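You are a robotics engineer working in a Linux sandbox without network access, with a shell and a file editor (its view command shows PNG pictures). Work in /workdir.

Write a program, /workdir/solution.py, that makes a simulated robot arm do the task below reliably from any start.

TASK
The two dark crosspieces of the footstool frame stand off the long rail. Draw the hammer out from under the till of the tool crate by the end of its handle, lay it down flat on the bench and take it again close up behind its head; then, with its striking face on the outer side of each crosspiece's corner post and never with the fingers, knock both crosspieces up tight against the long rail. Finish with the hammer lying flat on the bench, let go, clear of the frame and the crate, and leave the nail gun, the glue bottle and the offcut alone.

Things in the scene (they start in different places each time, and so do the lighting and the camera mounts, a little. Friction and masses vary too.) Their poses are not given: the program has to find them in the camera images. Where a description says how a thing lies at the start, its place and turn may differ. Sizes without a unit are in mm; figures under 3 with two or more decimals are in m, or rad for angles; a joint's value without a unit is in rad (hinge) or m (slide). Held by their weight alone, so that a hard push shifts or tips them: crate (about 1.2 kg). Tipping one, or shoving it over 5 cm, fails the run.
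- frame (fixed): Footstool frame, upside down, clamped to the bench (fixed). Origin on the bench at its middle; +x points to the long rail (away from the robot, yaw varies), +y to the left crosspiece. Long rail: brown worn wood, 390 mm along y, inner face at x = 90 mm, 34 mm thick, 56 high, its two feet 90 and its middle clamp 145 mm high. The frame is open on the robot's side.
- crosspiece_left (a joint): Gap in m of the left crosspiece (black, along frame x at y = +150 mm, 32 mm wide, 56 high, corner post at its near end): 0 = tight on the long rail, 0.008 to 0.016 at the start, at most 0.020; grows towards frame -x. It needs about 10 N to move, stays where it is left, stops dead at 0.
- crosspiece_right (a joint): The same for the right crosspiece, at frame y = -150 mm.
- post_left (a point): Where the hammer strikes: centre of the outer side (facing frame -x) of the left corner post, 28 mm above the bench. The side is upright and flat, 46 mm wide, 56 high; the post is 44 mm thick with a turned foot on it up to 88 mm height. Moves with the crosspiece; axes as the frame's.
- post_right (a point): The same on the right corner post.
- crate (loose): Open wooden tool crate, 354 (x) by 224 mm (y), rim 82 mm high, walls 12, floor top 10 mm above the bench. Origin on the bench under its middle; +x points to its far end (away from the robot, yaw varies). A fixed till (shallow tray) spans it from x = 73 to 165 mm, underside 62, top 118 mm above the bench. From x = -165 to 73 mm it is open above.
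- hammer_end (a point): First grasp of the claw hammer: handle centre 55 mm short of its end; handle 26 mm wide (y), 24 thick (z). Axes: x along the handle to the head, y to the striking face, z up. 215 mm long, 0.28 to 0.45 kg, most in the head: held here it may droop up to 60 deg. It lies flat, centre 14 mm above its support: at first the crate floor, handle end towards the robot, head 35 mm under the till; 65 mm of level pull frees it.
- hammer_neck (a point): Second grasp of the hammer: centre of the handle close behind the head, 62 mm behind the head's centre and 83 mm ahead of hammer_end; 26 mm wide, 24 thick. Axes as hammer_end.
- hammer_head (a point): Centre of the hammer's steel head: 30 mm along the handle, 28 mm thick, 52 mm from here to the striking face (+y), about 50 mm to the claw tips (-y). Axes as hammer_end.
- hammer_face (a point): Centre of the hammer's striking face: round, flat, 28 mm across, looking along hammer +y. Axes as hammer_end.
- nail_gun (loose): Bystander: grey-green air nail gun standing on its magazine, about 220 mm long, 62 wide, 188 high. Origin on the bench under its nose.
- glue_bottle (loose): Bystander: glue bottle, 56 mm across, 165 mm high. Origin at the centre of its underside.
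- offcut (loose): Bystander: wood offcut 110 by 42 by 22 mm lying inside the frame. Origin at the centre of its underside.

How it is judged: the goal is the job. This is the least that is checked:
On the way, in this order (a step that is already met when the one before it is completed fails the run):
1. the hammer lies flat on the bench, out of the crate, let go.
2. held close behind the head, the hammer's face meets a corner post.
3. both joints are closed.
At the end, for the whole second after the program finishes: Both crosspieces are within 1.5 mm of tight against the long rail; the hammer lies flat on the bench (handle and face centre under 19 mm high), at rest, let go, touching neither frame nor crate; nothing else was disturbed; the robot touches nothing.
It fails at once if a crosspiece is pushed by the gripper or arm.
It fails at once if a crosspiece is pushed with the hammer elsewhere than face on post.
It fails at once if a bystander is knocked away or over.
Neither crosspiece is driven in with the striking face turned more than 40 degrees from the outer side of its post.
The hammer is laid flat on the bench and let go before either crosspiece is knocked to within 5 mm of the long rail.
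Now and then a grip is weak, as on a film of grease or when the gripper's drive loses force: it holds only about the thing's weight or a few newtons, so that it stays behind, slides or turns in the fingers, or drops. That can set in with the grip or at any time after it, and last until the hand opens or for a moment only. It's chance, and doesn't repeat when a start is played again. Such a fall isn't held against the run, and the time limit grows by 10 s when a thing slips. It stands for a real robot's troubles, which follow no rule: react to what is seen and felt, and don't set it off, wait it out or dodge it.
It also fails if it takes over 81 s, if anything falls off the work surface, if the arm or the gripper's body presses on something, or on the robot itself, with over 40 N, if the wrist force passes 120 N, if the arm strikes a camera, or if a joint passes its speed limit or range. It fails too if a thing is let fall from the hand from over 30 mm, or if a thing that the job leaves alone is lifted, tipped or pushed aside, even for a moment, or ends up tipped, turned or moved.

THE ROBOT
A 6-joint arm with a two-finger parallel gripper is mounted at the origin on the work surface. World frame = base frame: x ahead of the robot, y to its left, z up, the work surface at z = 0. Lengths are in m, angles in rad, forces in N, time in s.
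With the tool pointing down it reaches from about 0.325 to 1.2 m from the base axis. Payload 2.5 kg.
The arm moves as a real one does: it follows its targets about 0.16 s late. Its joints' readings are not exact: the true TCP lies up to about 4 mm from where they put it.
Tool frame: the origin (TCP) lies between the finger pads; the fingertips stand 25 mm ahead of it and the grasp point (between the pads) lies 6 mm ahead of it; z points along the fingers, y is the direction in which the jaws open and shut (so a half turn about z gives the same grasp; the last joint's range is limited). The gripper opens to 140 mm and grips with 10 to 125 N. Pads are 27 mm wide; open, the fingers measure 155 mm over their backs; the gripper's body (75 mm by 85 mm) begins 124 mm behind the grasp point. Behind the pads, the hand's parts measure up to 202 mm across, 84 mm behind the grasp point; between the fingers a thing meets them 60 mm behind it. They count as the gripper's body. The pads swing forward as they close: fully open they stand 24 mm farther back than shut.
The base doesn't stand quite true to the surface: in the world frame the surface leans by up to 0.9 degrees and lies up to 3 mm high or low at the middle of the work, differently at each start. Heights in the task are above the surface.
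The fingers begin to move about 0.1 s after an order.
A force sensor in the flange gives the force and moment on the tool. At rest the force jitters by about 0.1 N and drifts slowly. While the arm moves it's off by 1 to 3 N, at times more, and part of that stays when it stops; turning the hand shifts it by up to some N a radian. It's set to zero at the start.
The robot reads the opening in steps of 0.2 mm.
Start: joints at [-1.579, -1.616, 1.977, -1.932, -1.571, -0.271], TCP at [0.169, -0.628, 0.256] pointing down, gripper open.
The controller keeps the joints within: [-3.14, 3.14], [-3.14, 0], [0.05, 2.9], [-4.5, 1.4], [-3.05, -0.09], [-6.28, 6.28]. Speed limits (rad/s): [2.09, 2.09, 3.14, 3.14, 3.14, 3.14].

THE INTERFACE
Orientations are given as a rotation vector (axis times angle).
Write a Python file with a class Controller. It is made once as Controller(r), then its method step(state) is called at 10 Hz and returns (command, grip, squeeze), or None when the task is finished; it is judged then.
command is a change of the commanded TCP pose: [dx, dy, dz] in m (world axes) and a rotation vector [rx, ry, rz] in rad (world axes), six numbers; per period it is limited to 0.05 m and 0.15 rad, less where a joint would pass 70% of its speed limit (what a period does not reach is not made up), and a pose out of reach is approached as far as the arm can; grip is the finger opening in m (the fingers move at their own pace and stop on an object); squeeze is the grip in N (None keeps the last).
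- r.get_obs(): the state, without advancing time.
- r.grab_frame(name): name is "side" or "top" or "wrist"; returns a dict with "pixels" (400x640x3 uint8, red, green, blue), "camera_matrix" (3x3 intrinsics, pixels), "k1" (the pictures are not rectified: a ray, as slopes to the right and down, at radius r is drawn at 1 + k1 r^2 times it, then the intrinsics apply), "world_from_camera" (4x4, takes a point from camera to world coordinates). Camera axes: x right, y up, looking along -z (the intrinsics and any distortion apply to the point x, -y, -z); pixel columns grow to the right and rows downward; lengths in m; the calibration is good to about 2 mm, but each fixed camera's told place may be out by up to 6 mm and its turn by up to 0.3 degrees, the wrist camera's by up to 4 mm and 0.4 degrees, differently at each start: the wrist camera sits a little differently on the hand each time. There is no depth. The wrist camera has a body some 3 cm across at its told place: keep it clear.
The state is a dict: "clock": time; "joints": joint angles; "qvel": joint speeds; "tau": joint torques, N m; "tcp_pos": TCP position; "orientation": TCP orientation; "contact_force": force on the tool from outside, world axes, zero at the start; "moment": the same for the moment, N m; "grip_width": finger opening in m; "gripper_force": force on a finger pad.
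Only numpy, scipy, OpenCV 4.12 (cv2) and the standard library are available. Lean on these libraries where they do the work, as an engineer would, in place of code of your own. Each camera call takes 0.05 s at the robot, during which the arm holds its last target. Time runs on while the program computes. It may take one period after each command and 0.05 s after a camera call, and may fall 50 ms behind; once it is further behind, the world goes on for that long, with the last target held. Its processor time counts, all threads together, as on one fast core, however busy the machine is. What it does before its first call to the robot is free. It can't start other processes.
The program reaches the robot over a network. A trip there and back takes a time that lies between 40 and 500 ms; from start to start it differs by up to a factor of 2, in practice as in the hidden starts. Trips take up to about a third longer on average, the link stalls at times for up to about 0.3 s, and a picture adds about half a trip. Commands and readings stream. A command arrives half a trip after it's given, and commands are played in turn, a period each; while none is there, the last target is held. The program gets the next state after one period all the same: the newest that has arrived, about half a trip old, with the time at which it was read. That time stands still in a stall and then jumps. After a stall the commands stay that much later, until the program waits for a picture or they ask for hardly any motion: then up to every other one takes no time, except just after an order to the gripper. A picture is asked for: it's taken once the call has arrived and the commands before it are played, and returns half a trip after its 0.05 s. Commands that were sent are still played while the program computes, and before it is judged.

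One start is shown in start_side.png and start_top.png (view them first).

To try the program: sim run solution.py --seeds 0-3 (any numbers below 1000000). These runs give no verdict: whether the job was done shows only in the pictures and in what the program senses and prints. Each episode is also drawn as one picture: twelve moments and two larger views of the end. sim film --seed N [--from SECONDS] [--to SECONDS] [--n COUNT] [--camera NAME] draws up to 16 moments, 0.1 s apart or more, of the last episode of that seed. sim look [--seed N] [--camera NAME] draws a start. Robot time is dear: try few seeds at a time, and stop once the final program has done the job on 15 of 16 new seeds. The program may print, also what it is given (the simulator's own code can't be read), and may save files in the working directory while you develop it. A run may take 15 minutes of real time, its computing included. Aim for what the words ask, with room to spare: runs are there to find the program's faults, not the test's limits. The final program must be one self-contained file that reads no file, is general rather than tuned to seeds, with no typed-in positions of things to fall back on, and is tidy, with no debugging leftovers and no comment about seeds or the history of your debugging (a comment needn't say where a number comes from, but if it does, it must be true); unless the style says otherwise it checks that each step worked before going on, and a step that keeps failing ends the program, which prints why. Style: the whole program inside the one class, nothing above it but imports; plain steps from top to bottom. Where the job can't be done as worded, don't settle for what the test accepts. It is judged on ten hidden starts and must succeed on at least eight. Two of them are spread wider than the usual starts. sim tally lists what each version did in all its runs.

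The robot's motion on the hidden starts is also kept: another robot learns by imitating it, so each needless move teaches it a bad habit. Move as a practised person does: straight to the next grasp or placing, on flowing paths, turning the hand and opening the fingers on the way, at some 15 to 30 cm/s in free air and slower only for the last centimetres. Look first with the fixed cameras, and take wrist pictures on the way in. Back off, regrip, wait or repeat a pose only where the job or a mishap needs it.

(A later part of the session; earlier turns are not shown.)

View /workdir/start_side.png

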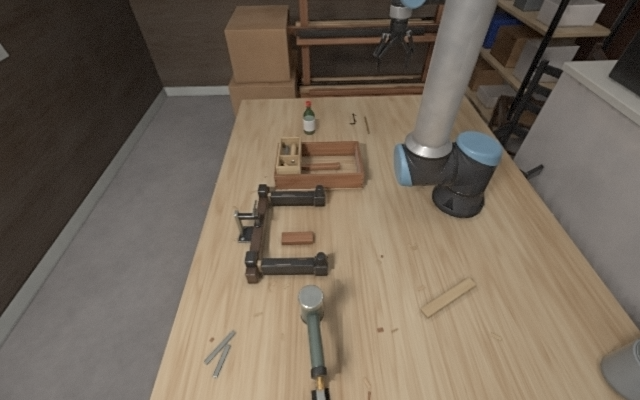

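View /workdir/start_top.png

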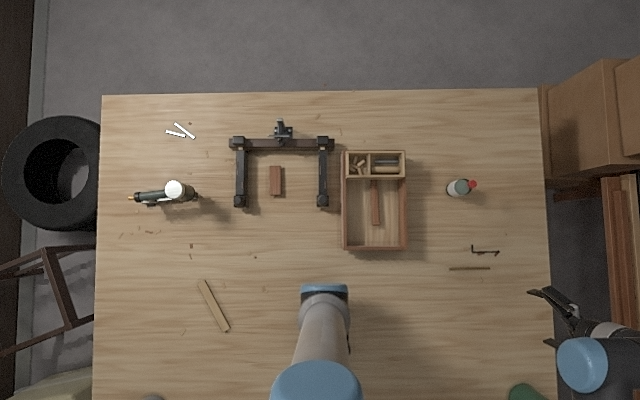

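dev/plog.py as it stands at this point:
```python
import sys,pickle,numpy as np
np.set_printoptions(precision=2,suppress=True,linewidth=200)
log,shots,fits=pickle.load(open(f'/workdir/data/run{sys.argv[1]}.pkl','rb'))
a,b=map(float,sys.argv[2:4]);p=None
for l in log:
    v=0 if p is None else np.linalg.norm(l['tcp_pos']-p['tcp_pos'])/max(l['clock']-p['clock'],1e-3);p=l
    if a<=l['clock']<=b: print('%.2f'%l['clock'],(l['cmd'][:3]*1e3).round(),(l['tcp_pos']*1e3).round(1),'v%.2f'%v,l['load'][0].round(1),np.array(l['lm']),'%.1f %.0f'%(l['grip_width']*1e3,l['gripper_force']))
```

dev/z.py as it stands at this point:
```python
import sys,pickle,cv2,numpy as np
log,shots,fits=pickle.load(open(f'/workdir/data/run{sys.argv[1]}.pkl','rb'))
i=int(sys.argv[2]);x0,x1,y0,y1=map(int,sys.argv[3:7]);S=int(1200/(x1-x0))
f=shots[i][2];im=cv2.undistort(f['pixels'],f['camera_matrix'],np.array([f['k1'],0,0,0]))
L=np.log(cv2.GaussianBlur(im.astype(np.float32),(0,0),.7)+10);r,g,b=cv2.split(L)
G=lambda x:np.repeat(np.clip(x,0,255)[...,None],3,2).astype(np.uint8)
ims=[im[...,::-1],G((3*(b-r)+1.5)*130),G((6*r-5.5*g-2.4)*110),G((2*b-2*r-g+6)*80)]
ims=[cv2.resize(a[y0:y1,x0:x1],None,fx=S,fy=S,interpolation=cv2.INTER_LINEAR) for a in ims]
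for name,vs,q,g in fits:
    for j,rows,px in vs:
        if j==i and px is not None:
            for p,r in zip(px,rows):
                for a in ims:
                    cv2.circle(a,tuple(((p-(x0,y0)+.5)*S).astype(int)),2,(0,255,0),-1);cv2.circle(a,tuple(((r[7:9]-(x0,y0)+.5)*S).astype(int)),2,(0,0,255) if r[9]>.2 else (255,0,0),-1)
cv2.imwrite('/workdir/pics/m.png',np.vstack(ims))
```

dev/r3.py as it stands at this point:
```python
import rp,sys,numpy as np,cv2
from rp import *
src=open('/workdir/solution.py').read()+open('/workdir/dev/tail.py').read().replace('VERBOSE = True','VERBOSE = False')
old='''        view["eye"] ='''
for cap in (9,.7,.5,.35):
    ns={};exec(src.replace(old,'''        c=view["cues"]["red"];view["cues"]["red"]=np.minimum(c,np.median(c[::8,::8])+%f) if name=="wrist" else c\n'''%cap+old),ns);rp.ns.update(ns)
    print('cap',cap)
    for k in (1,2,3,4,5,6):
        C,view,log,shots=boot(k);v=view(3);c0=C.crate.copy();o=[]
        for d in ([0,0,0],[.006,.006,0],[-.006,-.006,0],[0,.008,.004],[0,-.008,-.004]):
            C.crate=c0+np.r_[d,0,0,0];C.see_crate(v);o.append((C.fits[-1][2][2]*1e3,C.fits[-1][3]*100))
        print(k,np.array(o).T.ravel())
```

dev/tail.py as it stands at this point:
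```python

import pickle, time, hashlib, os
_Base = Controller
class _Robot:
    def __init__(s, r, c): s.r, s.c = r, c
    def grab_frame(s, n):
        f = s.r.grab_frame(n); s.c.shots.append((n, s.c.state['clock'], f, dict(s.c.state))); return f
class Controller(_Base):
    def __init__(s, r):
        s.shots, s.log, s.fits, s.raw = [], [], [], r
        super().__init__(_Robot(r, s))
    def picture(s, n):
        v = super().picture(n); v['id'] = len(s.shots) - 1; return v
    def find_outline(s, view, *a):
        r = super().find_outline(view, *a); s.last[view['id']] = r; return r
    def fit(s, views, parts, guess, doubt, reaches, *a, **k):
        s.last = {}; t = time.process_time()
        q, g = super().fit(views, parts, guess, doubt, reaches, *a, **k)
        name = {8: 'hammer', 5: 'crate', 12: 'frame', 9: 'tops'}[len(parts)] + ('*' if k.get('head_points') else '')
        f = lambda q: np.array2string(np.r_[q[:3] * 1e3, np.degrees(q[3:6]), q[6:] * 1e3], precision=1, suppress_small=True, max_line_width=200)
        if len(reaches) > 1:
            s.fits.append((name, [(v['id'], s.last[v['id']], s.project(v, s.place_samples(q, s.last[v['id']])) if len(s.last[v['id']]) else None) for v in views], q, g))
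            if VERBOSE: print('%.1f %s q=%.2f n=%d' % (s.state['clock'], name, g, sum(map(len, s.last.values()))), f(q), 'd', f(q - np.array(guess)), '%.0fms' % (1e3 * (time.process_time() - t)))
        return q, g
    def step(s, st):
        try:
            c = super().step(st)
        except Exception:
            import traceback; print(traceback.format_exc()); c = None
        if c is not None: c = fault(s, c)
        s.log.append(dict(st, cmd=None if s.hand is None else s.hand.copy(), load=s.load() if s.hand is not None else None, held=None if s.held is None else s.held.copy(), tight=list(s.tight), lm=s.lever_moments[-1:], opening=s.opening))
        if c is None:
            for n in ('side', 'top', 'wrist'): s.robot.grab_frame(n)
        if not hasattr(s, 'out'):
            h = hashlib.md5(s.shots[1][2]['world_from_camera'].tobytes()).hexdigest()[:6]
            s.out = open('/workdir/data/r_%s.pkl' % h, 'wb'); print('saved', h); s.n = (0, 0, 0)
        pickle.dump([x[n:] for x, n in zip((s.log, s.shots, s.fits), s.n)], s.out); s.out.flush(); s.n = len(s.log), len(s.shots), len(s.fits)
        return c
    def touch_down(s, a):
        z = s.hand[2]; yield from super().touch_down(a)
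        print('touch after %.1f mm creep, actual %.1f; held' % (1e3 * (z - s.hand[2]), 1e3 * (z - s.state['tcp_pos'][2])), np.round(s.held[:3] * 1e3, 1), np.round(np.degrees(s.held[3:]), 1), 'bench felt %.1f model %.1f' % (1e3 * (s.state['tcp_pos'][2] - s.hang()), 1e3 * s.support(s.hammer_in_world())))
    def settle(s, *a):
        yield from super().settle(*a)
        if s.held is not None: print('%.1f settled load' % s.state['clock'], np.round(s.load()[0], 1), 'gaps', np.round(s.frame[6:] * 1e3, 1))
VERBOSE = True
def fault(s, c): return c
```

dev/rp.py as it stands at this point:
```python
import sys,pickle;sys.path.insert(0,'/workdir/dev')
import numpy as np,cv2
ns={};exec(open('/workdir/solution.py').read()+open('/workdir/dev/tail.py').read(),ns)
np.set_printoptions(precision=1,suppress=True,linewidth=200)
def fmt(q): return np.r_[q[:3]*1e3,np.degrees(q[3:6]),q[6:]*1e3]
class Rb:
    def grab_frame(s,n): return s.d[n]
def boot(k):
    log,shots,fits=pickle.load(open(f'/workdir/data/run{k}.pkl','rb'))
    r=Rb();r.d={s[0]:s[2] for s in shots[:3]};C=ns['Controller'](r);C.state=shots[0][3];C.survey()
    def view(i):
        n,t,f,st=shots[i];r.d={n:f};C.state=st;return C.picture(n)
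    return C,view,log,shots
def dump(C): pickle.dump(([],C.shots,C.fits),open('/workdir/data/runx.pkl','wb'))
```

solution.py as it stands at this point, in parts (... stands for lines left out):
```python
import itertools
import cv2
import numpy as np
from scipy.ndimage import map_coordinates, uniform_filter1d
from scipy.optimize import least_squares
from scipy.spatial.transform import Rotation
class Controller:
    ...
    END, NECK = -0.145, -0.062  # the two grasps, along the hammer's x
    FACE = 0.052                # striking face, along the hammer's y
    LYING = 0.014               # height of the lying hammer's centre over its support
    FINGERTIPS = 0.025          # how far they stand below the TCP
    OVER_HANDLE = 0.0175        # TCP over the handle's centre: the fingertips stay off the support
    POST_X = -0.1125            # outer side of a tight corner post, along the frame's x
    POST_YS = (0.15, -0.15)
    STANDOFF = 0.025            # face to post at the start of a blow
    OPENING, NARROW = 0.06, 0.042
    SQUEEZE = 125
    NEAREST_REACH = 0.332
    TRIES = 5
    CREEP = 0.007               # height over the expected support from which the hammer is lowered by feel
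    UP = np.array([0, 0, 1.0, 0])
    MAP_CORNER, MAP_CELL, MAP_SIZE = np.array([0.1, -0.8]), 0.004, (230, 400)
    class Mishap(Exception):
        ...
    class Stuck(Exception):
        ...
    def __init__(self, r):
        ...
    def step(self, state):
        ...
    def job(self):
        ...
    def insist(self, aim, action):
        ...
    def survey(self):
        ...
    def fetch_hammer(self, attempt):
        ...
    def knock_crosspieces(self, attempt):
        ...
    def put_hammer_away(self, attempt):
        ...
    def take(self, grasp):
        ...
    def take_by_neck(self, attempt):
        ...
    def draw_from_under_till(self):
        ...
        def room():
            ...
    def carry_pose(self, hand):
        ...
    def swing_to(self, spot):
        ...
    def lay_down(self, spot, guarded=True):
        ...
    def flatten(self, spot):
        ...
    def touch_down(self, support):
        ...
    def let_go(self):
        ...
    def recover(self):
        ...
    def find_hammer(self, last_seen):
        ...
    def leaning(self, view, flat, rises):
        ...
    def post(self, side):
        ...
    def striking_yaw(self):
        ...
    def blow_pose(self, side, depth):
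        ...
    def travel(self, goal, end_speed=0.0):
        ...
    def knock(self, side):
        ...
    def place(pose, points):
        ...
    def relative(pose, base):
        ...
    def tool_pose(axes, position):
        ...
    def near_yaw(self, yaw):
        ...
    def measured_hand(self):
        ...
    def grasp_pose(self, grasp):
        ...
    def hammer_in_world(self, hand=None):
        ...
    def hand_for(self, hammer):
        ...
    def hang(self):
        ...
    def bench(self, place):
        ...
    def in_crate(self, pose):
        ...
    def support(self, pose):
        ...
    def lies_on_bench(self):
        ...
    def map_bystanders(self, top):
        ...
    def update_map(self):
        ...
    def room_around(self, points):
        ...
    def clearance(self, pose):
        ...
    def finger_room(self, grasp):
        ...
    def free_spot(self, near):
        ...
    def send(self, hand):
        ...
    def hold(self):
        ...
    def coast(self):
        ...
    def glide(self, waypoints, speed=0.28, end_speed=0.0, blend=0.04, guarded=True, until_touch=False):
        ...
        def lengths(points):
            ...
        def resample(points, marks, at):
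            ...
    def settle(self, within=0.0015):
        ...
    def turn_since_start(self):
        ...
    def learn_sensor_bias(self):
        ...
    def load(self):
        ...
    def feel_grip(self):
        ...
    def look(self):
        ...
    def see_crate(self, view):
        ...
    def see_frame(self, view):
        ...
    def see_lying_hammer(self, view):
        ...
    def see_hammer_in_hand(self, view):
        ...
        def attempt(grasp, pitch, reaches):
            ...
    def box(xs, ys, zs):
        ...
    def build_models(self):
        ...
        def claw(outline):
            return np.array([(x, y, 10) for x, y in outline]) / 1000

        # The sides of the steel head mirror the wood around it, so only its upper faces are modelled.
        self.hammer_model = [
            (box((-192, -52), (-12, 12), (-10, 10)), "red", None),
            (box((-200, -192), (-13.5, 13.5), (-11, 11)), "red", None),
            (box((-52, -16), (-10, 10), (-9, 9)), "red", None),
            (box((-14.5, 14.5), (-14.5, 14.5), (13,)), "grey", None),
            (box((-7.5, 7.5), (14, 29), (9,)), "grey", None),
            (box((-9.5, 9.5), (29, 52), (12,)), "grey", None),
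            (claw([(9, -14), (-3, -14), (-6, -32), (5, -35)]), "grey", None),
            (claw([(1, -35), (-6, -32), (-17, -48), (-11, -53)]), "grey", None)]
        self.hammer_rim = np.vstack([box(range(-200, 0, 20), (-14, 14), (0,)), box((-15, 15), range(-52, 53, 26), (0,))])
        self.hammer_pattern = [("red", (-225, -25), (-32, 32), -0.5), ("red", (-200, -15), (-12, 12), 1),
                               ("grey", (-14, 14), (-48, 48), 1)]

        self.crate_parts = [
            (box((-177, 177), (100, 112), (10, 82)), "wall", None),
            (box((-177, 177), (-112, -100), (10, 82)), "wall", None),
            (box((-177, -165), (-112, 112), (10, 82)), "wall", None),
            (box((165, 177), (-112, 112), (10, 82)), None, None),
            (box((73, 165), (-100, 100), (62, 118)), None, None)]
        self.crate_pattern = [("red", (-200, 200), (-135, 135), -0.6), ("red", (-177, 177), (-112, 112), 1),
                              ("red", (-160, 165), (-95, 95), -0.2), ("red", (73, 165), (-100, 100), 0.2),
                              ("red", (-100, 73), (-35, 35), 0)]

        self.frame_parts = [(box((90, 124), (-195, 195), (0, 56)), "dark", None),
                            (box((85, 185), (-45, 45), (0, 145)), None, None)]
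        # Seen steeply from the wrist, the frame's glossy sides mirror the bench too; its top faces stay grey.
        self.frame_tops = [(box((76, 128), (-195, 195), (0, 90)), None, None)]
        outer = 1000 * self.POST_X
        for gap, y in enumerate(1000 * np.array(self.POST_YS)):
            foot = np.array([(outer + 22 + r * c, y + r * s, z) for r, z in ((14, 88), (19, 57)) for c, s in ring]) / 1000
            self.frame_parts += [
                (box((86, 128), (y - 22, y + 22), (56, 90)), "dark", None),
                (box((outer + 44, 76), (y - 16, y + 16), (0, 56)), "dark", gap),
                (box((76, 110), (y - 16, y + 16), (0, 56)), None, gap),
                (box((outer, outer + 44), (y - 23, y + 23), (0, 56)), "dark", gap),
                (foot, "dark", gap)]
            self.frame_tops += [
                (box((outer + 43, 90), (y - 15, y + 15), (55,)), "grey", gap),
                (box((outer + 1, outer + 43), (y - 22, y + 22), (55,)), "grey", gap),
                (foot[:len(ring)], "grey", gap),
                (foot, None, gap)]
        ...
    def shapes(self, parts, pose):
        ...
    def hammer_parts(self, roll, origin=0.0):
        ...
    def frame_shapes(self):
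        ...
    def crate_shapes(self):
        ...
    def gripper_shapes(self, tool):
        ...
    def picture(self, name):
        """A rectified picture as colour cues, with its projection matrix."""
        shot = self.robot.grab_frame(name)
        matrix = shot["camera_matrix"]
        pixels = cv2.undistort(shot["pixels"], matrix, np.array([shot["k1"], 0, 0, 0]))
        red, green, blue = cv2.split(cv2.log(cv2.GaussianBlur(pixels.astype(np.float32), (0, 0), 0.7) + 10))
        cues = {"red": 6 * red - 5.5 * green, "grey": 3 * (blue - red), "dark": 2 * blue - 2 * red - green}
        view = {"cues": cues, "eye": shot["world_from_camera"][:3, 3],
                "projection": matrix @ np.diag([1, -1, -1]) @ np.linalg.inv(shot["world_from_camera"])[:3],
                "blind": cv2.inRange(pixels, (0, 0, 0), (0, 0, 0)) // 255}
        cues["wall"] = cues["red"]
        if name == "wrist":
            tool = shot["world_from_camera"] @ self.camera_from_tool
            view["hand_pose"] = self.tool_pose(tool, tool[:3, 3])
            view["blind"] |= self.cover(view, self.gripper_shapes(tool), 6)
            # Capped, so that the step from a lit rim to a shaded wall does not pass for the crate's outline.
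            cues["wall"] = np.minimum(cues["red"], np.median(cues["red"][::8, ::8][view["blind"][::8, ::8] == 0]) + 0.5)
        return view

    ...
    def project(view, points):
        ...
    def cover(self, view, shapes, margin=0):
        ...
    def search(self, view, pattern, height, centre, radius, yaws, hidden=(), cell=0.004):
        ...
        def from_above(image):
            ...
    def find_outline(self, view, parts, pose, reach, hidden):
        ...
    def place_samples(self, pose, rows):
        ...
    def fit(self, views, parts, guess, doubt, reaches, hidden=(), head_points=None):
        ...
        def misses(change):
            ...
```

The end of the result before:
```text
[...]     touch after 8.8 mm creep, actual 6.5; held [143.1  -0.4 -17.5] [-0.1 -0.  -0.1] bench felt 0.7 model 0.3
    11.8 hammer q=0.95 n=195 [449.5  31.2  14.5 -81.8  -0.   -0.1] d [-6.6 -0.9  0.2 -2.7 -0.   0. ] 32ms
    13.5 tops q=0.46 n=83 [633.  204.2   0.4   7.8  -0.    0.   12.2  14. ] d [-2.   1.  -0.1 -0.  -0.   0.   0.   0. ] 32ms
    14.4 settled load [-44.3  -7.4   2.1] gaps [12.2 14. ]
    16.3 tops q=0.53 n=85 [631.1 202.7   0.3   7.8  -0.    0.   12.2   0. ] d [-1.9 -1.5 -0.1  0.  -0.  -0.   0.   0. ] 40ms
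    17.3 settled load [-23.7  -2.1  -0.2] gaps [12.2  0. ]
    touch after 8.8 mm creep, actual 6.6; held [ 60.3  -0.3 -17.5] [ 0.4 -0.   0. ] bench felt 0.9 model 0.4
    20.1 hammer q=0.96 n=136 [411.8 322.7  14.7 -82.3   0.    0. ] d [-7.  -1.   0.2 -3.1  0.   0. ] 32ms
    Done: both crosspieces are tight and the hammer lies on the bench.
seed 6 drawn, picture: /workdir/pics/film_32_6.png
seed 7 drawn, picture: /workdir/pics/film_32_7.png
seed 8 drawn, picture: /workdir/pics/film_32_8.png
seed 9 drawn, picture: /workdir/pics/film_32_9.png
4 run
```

```bash
cd /workdir; python3 dev/plog.py 6 4.5 6; echo; python3 dev/plog.py 7 10 11.2;echo; python3 dev/plog.py 7 12.3 16.2; echo; python3 dev/plog.py 8 4.2 5.6; grep "hammer\*" /tmp/out.txt | cut -c1-90; python3 dev/z.py 9 8 0 240 80 220; cp pics/m.png pics/m2.png; python3 dev/z.py 7 3 200 420 70 260
```

View /workdir/pics/m2.png

```text
4.53 [ 528. -353.   45.] [ 528.1 -352.5   55.1] v0.11 [-7.5 -1.9 -0. ] [] 60.0 0
4.63 [ 528. -353.   45.] [ 528.  -352.4   48.7] v0.06 [-0.  -0.  -0.1] [] 60.0 0
4.73 [ 528. -353.   45.] [ 528.1 -352.4   46.3] v0.02 [ 0.2 -0.1  0.1] [] 60.0 0
4.83 [ 528. -353.   45.] [ 528.1 -352.5   45.6] v0.01 [ 0.3 -0.1  0. ] [] 59.0 0
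4.93 [ 528. -353.   45.] [ 528.2 -352.5   45.4] v0.00 [ 0.2 -0.2  0.4] [] 35.6 0
5.03 [ 525. -352.   47.] [ 528.6 -353.1   46.1] v0.01 [-1.1  0.4 10.9] [] 19.8 123
5.13 [ 516. -352.   49.] [ 528.6 -353.1   46.1] v0.00 [-1.9  0.9 11.5] [] 19.8 123
5.23 [ 502. -352.   49.] [ 528.2 -353.    46.2] v0.00 [ 2.4 -0.3  2.3] [] 19.8 123
5.33 [ 516. -352.   49.] [ 525.  -352.5   46.6] v0.03 [ 1.6  0.5 -1.3] [] 22.1 79
5.43 [ 516. -352.   49.] [ 517.9 -352.3   48.1] v0.07 [ 2.9 -0.2 -1. ] [] 22.1 75
5.53 [ 516. -352.   49.] [ 510.3 -352.1   48.9] v0.08 [-1.4 -0.  -0.6] [] 22.1 75
5.63 [ 516. -352.   49.] [ 512.4 -352.1   49.1] v0.02 [ 1.2  0.2 -0.6] [] 22.1 74
5.73 [ 515. -352.   49.] [ 514.5 -352.2   49.2] v0.02 [-0.2  0.2 -0.5] [] 22.1 74
5.83 [ 514. -352.   49.] [ 515.3 -352.2   49.1] v0.01 [-0.7 -0.2 -0.6] [] 22.1 74

10.03 [475. 198.  35.] [474.8 197.8  40.6] v0.05 [ 0.2  0.6 -3.6] [0.46] 19.7 123
10.12 [475. 198.  39.] [474.9 197.8  38.1] v0.02 [-3.2 -1.8  7.5] [0.46] 19.7 124
10.22 [475. 198.  39.] [476.1 197.9  37.7] v0.01 [-16.   -2.   43.3] [0.46] 19.8 127
10.32 [475. 198.  39.] [475.9 197.9  37.7] v0.00 [-0.6 -0.5 -0.8] [0.46] 27.7 0
10.43 [476. 195.  41.] [475.3 197.8  38.6] v0.01 [-0.1  0.2  0.1] [0.46] 52.5 0
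10.53 [477. 189.  44.] [475.3 197.8  39.2] v0.01 [-0.   0.4 -0.2] [0.46] 60.0 0
10.62 [478. 178.  49.] [475.3 197.   39.7] v0.01 [ 0.1  0.7 -0.1] [0.46] 60.0 0
10.72 [480. 165.  55.] [475.8 193.9  41.2] v0.03 [-1.1  0.8 -0.1] [0.46] 60.0 0
10.82 [482. 153.  61.] [476.7 187.6  44.1] v0.07 [ 0.1  1.6 -0.1] [0.46] 60.0 0
10.92 [483. 145.  64.] [478.1 178.8  48.3] v0.11 [ 0.4  1.3 -0.7] [0.46] 60.0 0
11.03 [484. 139.  67.] [480.2 166.1  54.4] v0.13 [ 0.8  1.1 -0.1] [0.46] 60.0 0

12.36 [488. 116.  33.] [488.  116.1  33.3] v0.01 [ 0.2 -0.3  0.3] [0.46] 60.0 0
12.46 [488. 116.  33.] [488.1 116.1  33.1] v0.00 [-0.1 -0.1  0.4] [0.46] 37.7 0
12.56 [488. 116.  36.] [488.9 116.   33.7] v0.01 [-0.5  1.1  9.6] [] 20.3 123
12.66 [488. 116.  43.] [488.9 116.   33.7] v0.00 [-1.8  1.1 12.5] [] 20.3 123
12.76 [488. 116.  47.] [488.7 116.   33.8] v0.00 [ 1.   0.6 -1.2] [] 20.3 122
12.86 [488. 116.  49.] [487.7 116.1  35.4] v0.02 [ 0.3  0.3 -4.6] [] 20.3 123
13.14 [490. 117.  47.] [487.7 115.9  45.5] v0.04 [-0.2 -0.2 -3.7] [] 20.3 123
13.24 [503. 118.  47.] [487.6 115.9  46.7] v0.01 [ 0.1 -0.1 -3.9] [] 20.3 123
13.34 [522. 121.  47.] [488.2 116.2  47.4] v0.01 [-0.5 -0.8 -3.6] [] 20.3 123
13.44 [533. 122.  47.] [492.4 117.1  46.7] v0.04 [-1.5 -0.7 -3.4] [] 20.3 123
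13.53 [533. 122.  47.] [502.8 118.5  46.6] v0.11 [-1.3 -0.9 -4.1] [] 20.3 123
13.64 [533. 122.  47.] [517.9 120.3  46.3] v0.14 [-10.9  -1.7  -2.3] [] 20.3 123
13.73 [533. 122.  47.] [526.4 121.4  45.9] v0.09 [-9.4 -2.  -2. ] [] 20.3 123
13.84 [533. 122.  47.] [528.  122.   44.5] v0.02 [-32.8  -4.    3. ] [] 20.3 125
13.94 [530. 122.  47.] [528.2 122.1  43.9] v0.01 [-36.1  -4.7   3.4] [] 20.3 125
14.04 [523. 121.  47.] [528.3 122.2  43.8] v0.00 [-35.8  -4.8   2. ] [] 20.3 125
14.14 [511. 119.  47.] [527.9 122.   43.9] v0.00 [-27.4  -6.4  -2. ] [] 20.3 124
14.24 [498. 118.  47.] [526.3 121.6  44.9] v0.02 [-7.2 -1.5 -0.7] [] 20.2 122
14.34 [490. 117.  47.] [521.5 120.8  46.3] v0.05 [ 1.4 -0.4 -3.6] [] 18.9 130
14.44 [488. 128.  47.] [511.4 119.5  46.5] v0.10 [ 0.7 -0.1 -4.2] [] 18.9 130
14.53 [490. 117.  47.] [501.2 118.3  46.4] v0.11 [-0.  -0.3 -3.9] [] 18.9 130
14.63 [490. 117.  47.] [493.3 120.2  46.5] v0.08 [-0.9 -1.  -4.5] [] 18.9 130
14.74 [490. 117.  47.] [489.8 122.2  46.5] v0.04 [-0.3  0.8 -3.8] [] 18.9 130
14.83 [490. 117.  47.] [489.4 119.3  46.5] v0.03 [ 0.2 -0.4 -3.6] [] 18.9 130
14.94 [489. 118.  46.] [489.4 117.6  46.4] v0.02 [ 0.8 -0.2 -3.5] [] 18.9 130
15.04 [489. 118.  46.] [489.3 117.1  46.4] v0.01 [ 0.2 -0.  -3.7] [] 18.9 130
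15.22 [489. 118.  43.] [489.2 117.5  46.2] v0.00 [ 0.5 -0.  -4. ] [] 18.9 130
15.38 [489. 118.  40.] [489.  117.8  46.1] v0.00 [ 0.1 -0.3 -3.3] [] 18.9 130
15.48 [489. 118.  39.] [489.  118.1  45.2] v0.01 [ 0.1 -0.1 -3. ] [] 18.9 130
15.58 [489. 118.  37.] [489.  118.2  42.8] v0.02 [-0.4 -0.  -3.4] [] 18.9 130
15.68 [489. 118.  41.] [489.3 118.2  40.6] v0.02 [-3.7  2.1 11.4] [] 18.9 132
15.78 [489. 118.  41.] [489.9 118.1  39.5] v0.01 [-6.3  3.5 20.8] [] 18.9 133
15.88 [489. 118.  41.] [489.9 118.   39.7] v0.00 [0.4 0.2 1. ] [] 26.9 0
15.98 [489. 118.  41.] [489.2 118.2  40.6] v0.01 [ 0.  -0.2  0.6] [] 51.7 0
16.08 [489. 118.  41.] [489.2 118.2  41.2] v0.01 [-0.2 -0.6  0.4] [] 60.0 0
16.18 [489. 118.  45.] [489.2 118.2  41.4] v0.00 [-0.1  0.   0.1] [] 60.0 0

4.25 [ 489. -364.   43.] [ 489.2 -363.9   51. ] v0.10 [ 7.  -0.3 -0.6] [] 60.0 0
4.36 [ 489. -364.   43.] [ 489.2 -363.8   45.3] v0.05 [-0.   0.  -0.4] [] 60.0 0
4.46 [ 489. -364.   43.] [ 489.2 -363.9   43.6] v0.02 [0.3 0.  0.5] [] 60.0 0
4.55 [ 489. -364.   43.] [ 489.3 -363.9   43.2] v0.01 [-0.1  0.1  0.3] [] 54.1 0
4.65 [ 489. -364.   43.] [ 489.3 -363.9   43. ] v0.00 [-0.2  0.   0.5] [] 29.4 0
4.76 [ 486. -363.   44.] [ 489.7 -364.6   43.7] v0.01 [-2.5  1.7 12.3] [] 20.2 123
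4.86 [ 478. -361.   47.] [ 489.7 -364.6   43.6] v0.00 [0.6 0.2 8.1] [] 20.0 123
4.96 [ 486. -363.   44.] [ 488.6 -364.1   43.7] v0.01 [ 0.2  0.7 -0.3] [] 24.3 36
5.06 [ 486. -363.   44.] [ 485.1 -362.9   44.5] v0.04 [ 1.4 -0.6 -0.7] [] 24.8 26
5.15 [ 486. -363.   44.] [ 482.7 -362.1   45.3] v0.03 [-0.2  0.  -0.4] [] 24.8 25
5.26 [ 486. -363.   44.] [ 484.5 -362.6   44.7] v0.02 [-0.2  0.4 -0.4] [] 24.8 25
5.36 [ 486. -363.   44.] [ 485.6 -362.9   44.4] v0.01 [-0.8 -0.5 -0.7] [] 24.8 25
5.46 [ 485. -363.   44.] [ 485.9 -363.    44.2] v0.00 [-0.7  0.2 -0. ] [] 24.8 25
    6.1 hammer* q=0.00 n=75 [ 515.8 -353.1   31.6    2.8    1.1   -0. ] d [ 0.4 -0.9 -0.1 
    6.1 hammer* q=0.30 n=100 [ 515.8 -353.2   31.8    3.2   13.3   -0.1] d [ 0.4 -1.   0.1
    11.9 hammer* q=0.72 n=155 [ 462.3 -353.7   31.3    3.2   -1.3    0.1] d [-1.5 -0.9 -0.
    13.0 hammer* q=0.75 n=159 [ 460.4 -353.8  105.5    3.5   -0.5    0.1] d [ 0.1  0.1 -0.
    15.4 hammer* q=0.80 n=165 [415.4  11.5 125.2 -89.6  -0.6   0.1] d [ 1.2 -0.3  0.2 -0.8
    19.6 hammer* q=0.94 n=122 [413.2 -52.   27.6 -89.9   2.1   0.2] d [-0.6  0.9  0.4  0. 
    22.5 hammer* q=0.95 n=121 [411.3 195.6  34.6 -90.    1.8   0.2] d [-0.  -0.2  0.7  0. 
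    5.8 hammer* q=0.89 n=151 [ 390.4 -222.8   28.    -1.9   -0.     0.1] d [-0.6  2.7 -0.1
    6.8 hammer* q=0.73 n=158 [ 387.6 -223.6  101.6   -1.7   -0.1    0.1] d [-0.2 -0.3 -0.1
    9.2 hammer* q=0.81 n=161 [478.4 181.6 121.1 -82.6   0.6   0.3] d [-0.  -0.1 -0.3 -0.3 
    13.1 hammer* q=0.92 n=121 [488.7 117.1  23.1 -82.9   2.2   0.3] d [1.1 1.1 0.7 0.2 2.2
    15.2 hammer* q=0.94 n=119 [490.1 117.7  27.9 -83.    3.2   0.3] d [-0.4  0.4 -1.   0.1
    19.4 hammer* q=0.91 n=124 [461.3 365.1  31.2 -83.    2.6   0.4] d [1.3 0.8 0.3 0.1 2.6
    5.7 hammer* q=0.00 n=72 [ 485.9 -361.5   26.8  -16.8   -0.3   -0. ] d [-0.   1.5  0.  
    5.7 hammer* q=0.09 n=105 [ 487.  -359.5   26.8  -16.8   59.2   -0. ] d [ 1.1  3.5  0. 
    11.4 hammer* q=0.71 n=149 [ 432.4 -346.7   29.8  -16.3    0.8   -0.3] d [ 1.4  1.2  0.
    12.3 hammer* q=0.65 n=152 [ 428.5 -345.6  103.   -16.6    1.    -0.3] d [-0.3  0.4 -0.
    14.7 hammer* q=0.70 n=151 [396.6  58.3 122.4 -88.6   0.2  -0.3] d [ 0.7 -0.2 -0.  -0.9
    19.1 hammer* q=0.97 n=121 [399.4  -5.9  23.4 -87.9   3.3  -0.2] d [1.7 1.4 0.1 0.2 3.3
    21.8 hammer* q=0.97 n=122 [390.2 242.7  30.3 -88.6   3.9  -0.1] d [ 0.6 -0.1 -0.  -0.3
    5.9 hammer* q=0.79 n=164 [ 453.8 -252.9   28.1    1.6   -0.7   -0. ] d [-1.6 -0.3  0.1
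    6.9 hammer* q=0.72 n=158 [ 452.  -254.1  101.9    1.6   -1.4   -0.1] d [-0.3 -0.4  0.1
    9.3 hammer* q=0.74 n=165 [432.6 157.7 121.4 -81.7  -0.6  -0.1] d [ 0.6  0.1  0.1 -0.2 
    13.5 hammer* q=0.95 n=124 [439.3  93.   21.9 -81.9   2.2  -0. ] d [-1.   1.6  0.5  0.1
    16.3 hammer* q=0.93 n=121 [407.6 331.5  28.7 -81.9   2.2   0. ] d [ 0.1 -0.1  0.4  0.3
```

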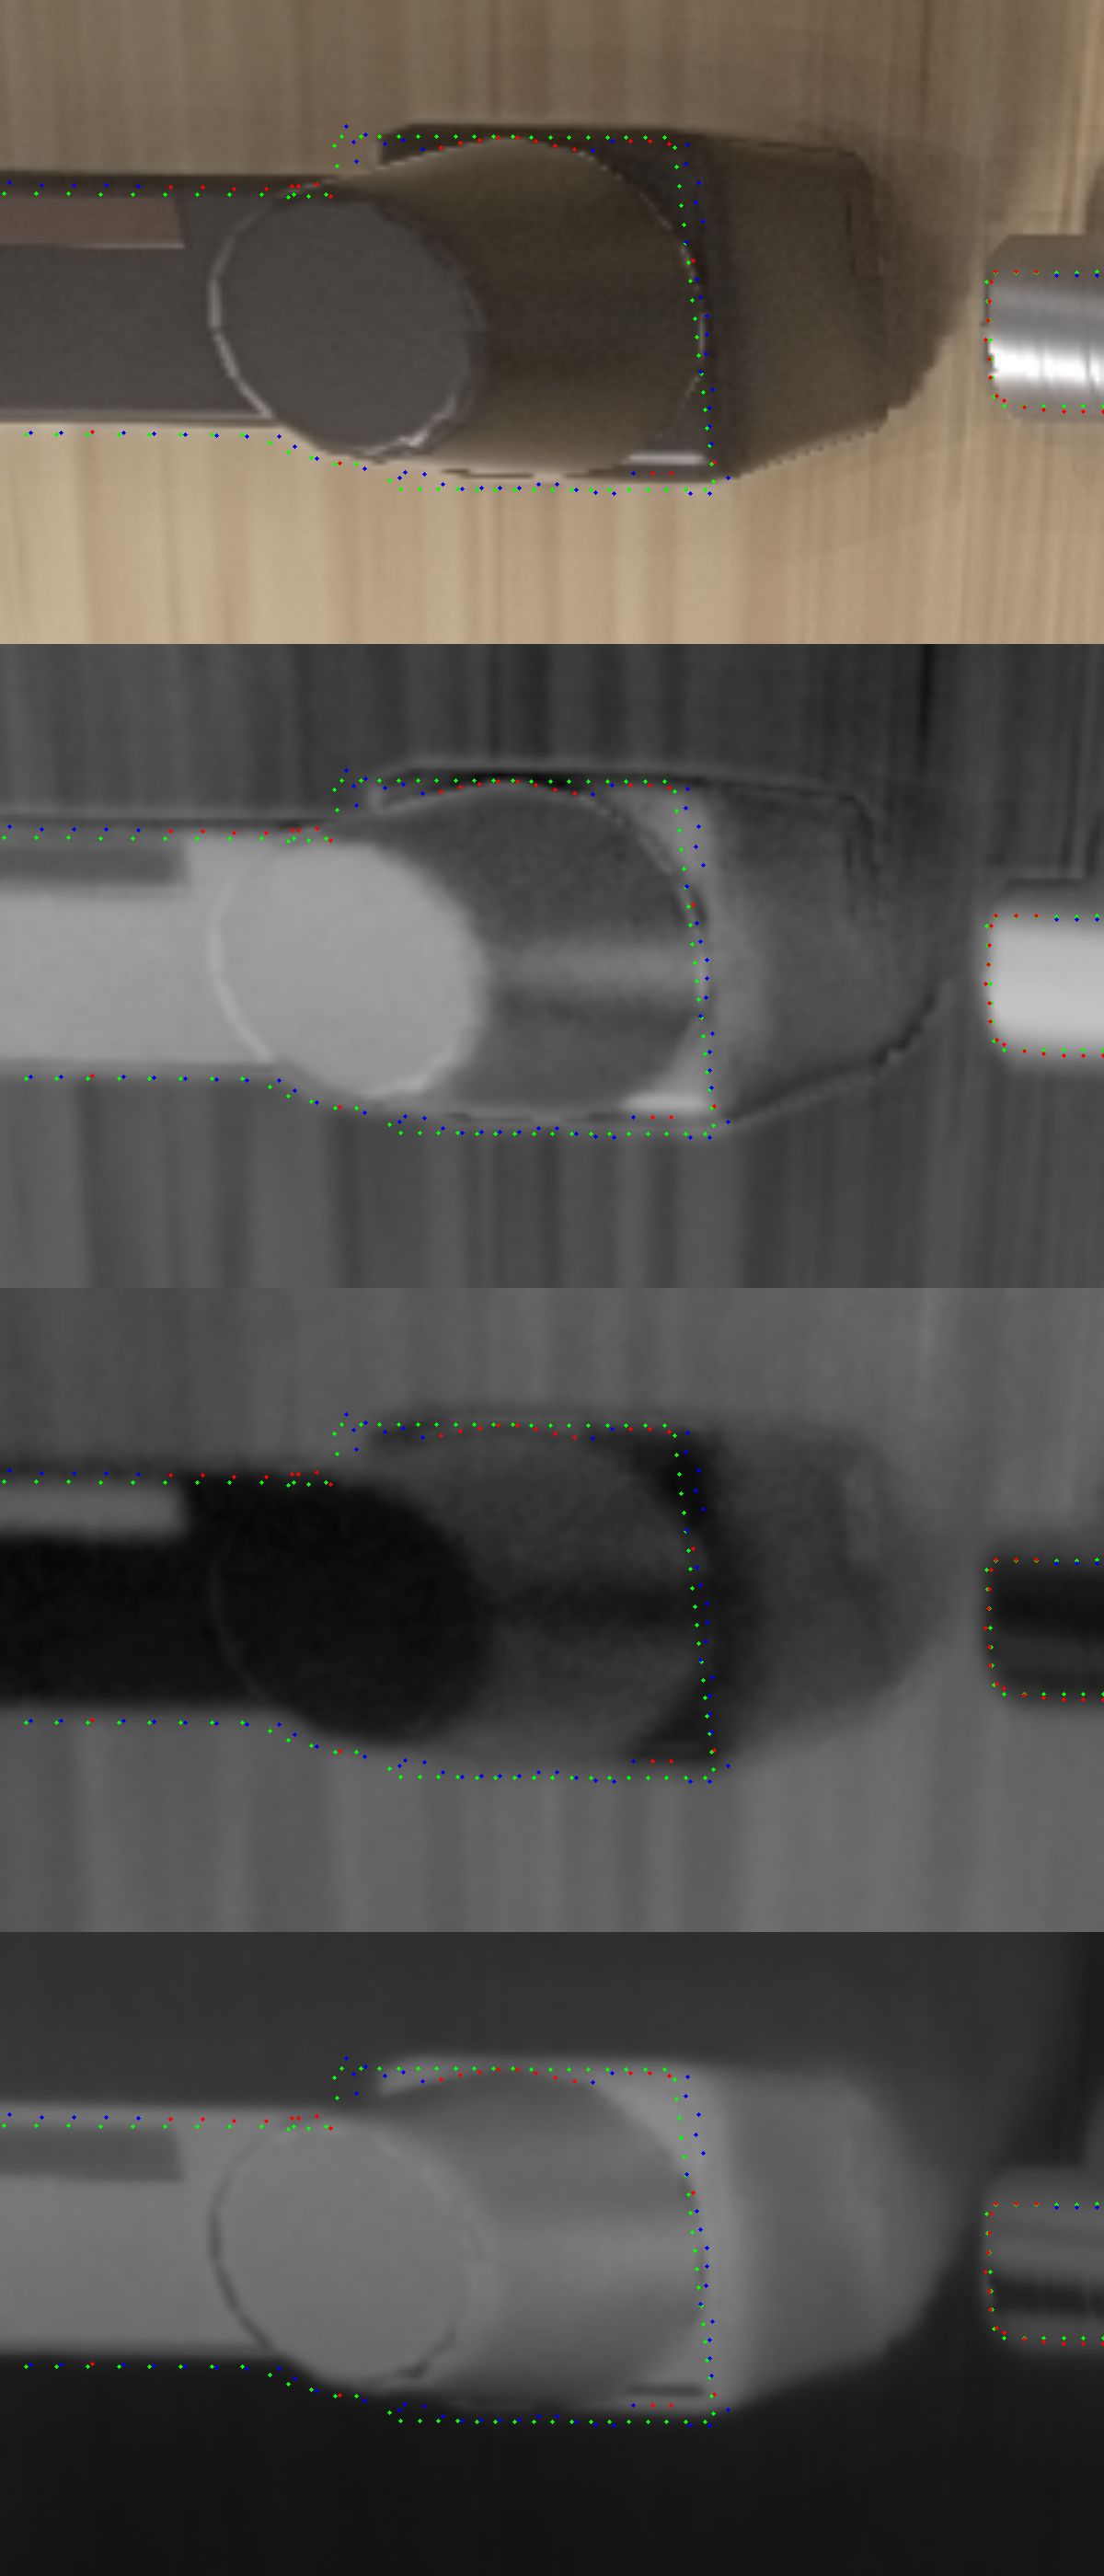

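```bash
cd /workdir; cat > dev/r4.py <<'E'
import rp,sys,numpy as np,cv2,pickle
from rp import *
src=open('/workdir/solution.py').read()+open('/workdir/dev/tail.py').read().replace('VERBOSE = True','VERBOSE = False').replace("9: 'tops'","9: 'tops',7:'tops'")
disc='''(foot[:len(ring)], "grey", gap),
                (foot, None, gap)]'''
V={'base':src}
V['disc']=src.replace(disc,'(foot[:len(ring)], "foot", gap)]').replace('cues["wall"] = cues["red"]\n','cues["wall"] = cues["red"];cues["foot"]=cues["grey"]\n')
V['dark+disc']=V['disc'].replace('(55,)), "grey"','(55,)), "dark"')
V['dark']=src.replace('(55,)), "grey"','(55,)), "dark"').replace('len(ring)], "grey"','len(ring)], "dark"')
for name,s in V.items():
    ns={};exec(s,ns);rp.ns.update(ns);print(name);E=[]
    for k in (3,5,6,7,8,9):
        C,view,log,shots=boot(k);fits=pickle.load(open(f'/workdir/data/run{k}.pkl','rb'))[2];f0=C.frame.copy();o=[]
        for nm,vs,q,g in fits:
            if nm!='tops':continue
            i=vs[0][0];t=shots[i][1];l=min(log,key=lambda l:abs(l['clock']-t-.3));C.held=l['held'];v=view(i)
            C.bench_points=[q[:3]]*3;r=[]
            for d in (0,.009,-.009):
                C.frame=q+np.r_[d,d*.5,np.zeros(6)];g=C.see_frame(v);r.append(C.fits[-1][2][0]*1e3-q[0]*1e3)
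            o.append('%5.1f %4.1f q%.2f'%(r[0]+(q[0]-fits[[f[0] for f in fits].index('tops')][2][0])*1e3,np.ptp(r),g))
        print(k,' | '.join(o))
E
python3 dev/r4.py
```

```text
base
3  -0.2  0.9 q0.73 |  -0.9  0.7 q0.84 |   0.5  1.5 q0.79
5  -0.1  0.5 q0.79 |  -1.6  0.6 q0.66 |   0.8  0.5 q0.89
6   0.4  2.6 q0.71 |  -2.8  1.9 q0.84 |   0.2  1.1 q0.64
7   0.2  3.1 q0.79 |  -1.5  0.9 q0.84 |   1.2  0.7 q0.80
8   0.3 11.1 q0.62 |  -3.1  6.4 q0.62 |  -2.1  0.7 q0.79
9  -2.1 16.8 q0.53 |  -2.2 10.8 q0.44 |  -3.9  1.4 q0.54
disc
3  -0.5  0.8 q0.66 |  -1.0  0.5 q0.77 |  -0.4  0.5 q0.69
5  -0.6  0.5 q0.76 |  -1.4  0.5 q0.64 |   1.0  0.4 q0.77
6   0.2  1.1 q0.75 |  -1.9  1.4 q0.74 |  -0.2  1.7 q0.53
7  -0.2  0.8 q0.75 |  -1.1  0.7 q0.78 |   1.2  0.6 q0.68
8  -0.3  1.6 q0.61 |  -1.4  3.3 q0.56 |  -2.2  0.6 q0.65
9  -3.5 10.3 q0.56 |  -3.6  8.0 q0.36 |  -3.7  0.7 q0.53
dark+disc
3  -1.0  0.6 q0.89 |  -1.1  1.9 q0.80 |  -0.4  1.0 q0.80
5  -1.4  0.4 q0.90 |  -1.4  0.6 q0.81 |   0.3  0.5 q0.86
6  -1.4  0.5 q0.91 |  -2.2 22.6 q0.47 |  -0.4 15.3 q0.53
7  -1.0  0.5 q0.91 |  -0.4  2.1 q0.82 |   2.7  2.4 q0.78
8  -1.1  0.6 q0.89 |   1.0 12.4 q0.44 |  -2.9  3.3 q0.82
9  -4.1 12.3 q0.82 |  -4.0 14.1 q0.58 |  -5.5  2.0 q0.79
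dark
3  -1.2  0.6 q0.97 |  -1.6  3.2 q0.96 |  -0.1  1.3 q1.00
5  -1.7  0.4 q0.98 |  -1.4  0.6 q0.93 |  -0.4  0.7 q0.90
6  -1.4  0.5 q1.00 |  -2.6 20.9 q0.67 |   0.7  3.6 q0.74
7  -1.3  0.6 q0.99 |   0.3  2.4 q0.92 |   2.9  0.9 q0.86
8  -1.2  0.6 q0.99 |   1.0  9.2 q0.62 |  -2.5  0.8 q0.98
9  -5.7  6.0 q0.97 |  -3.4 12.8 q0.74 |  -5.0  0.7 q0.94
```

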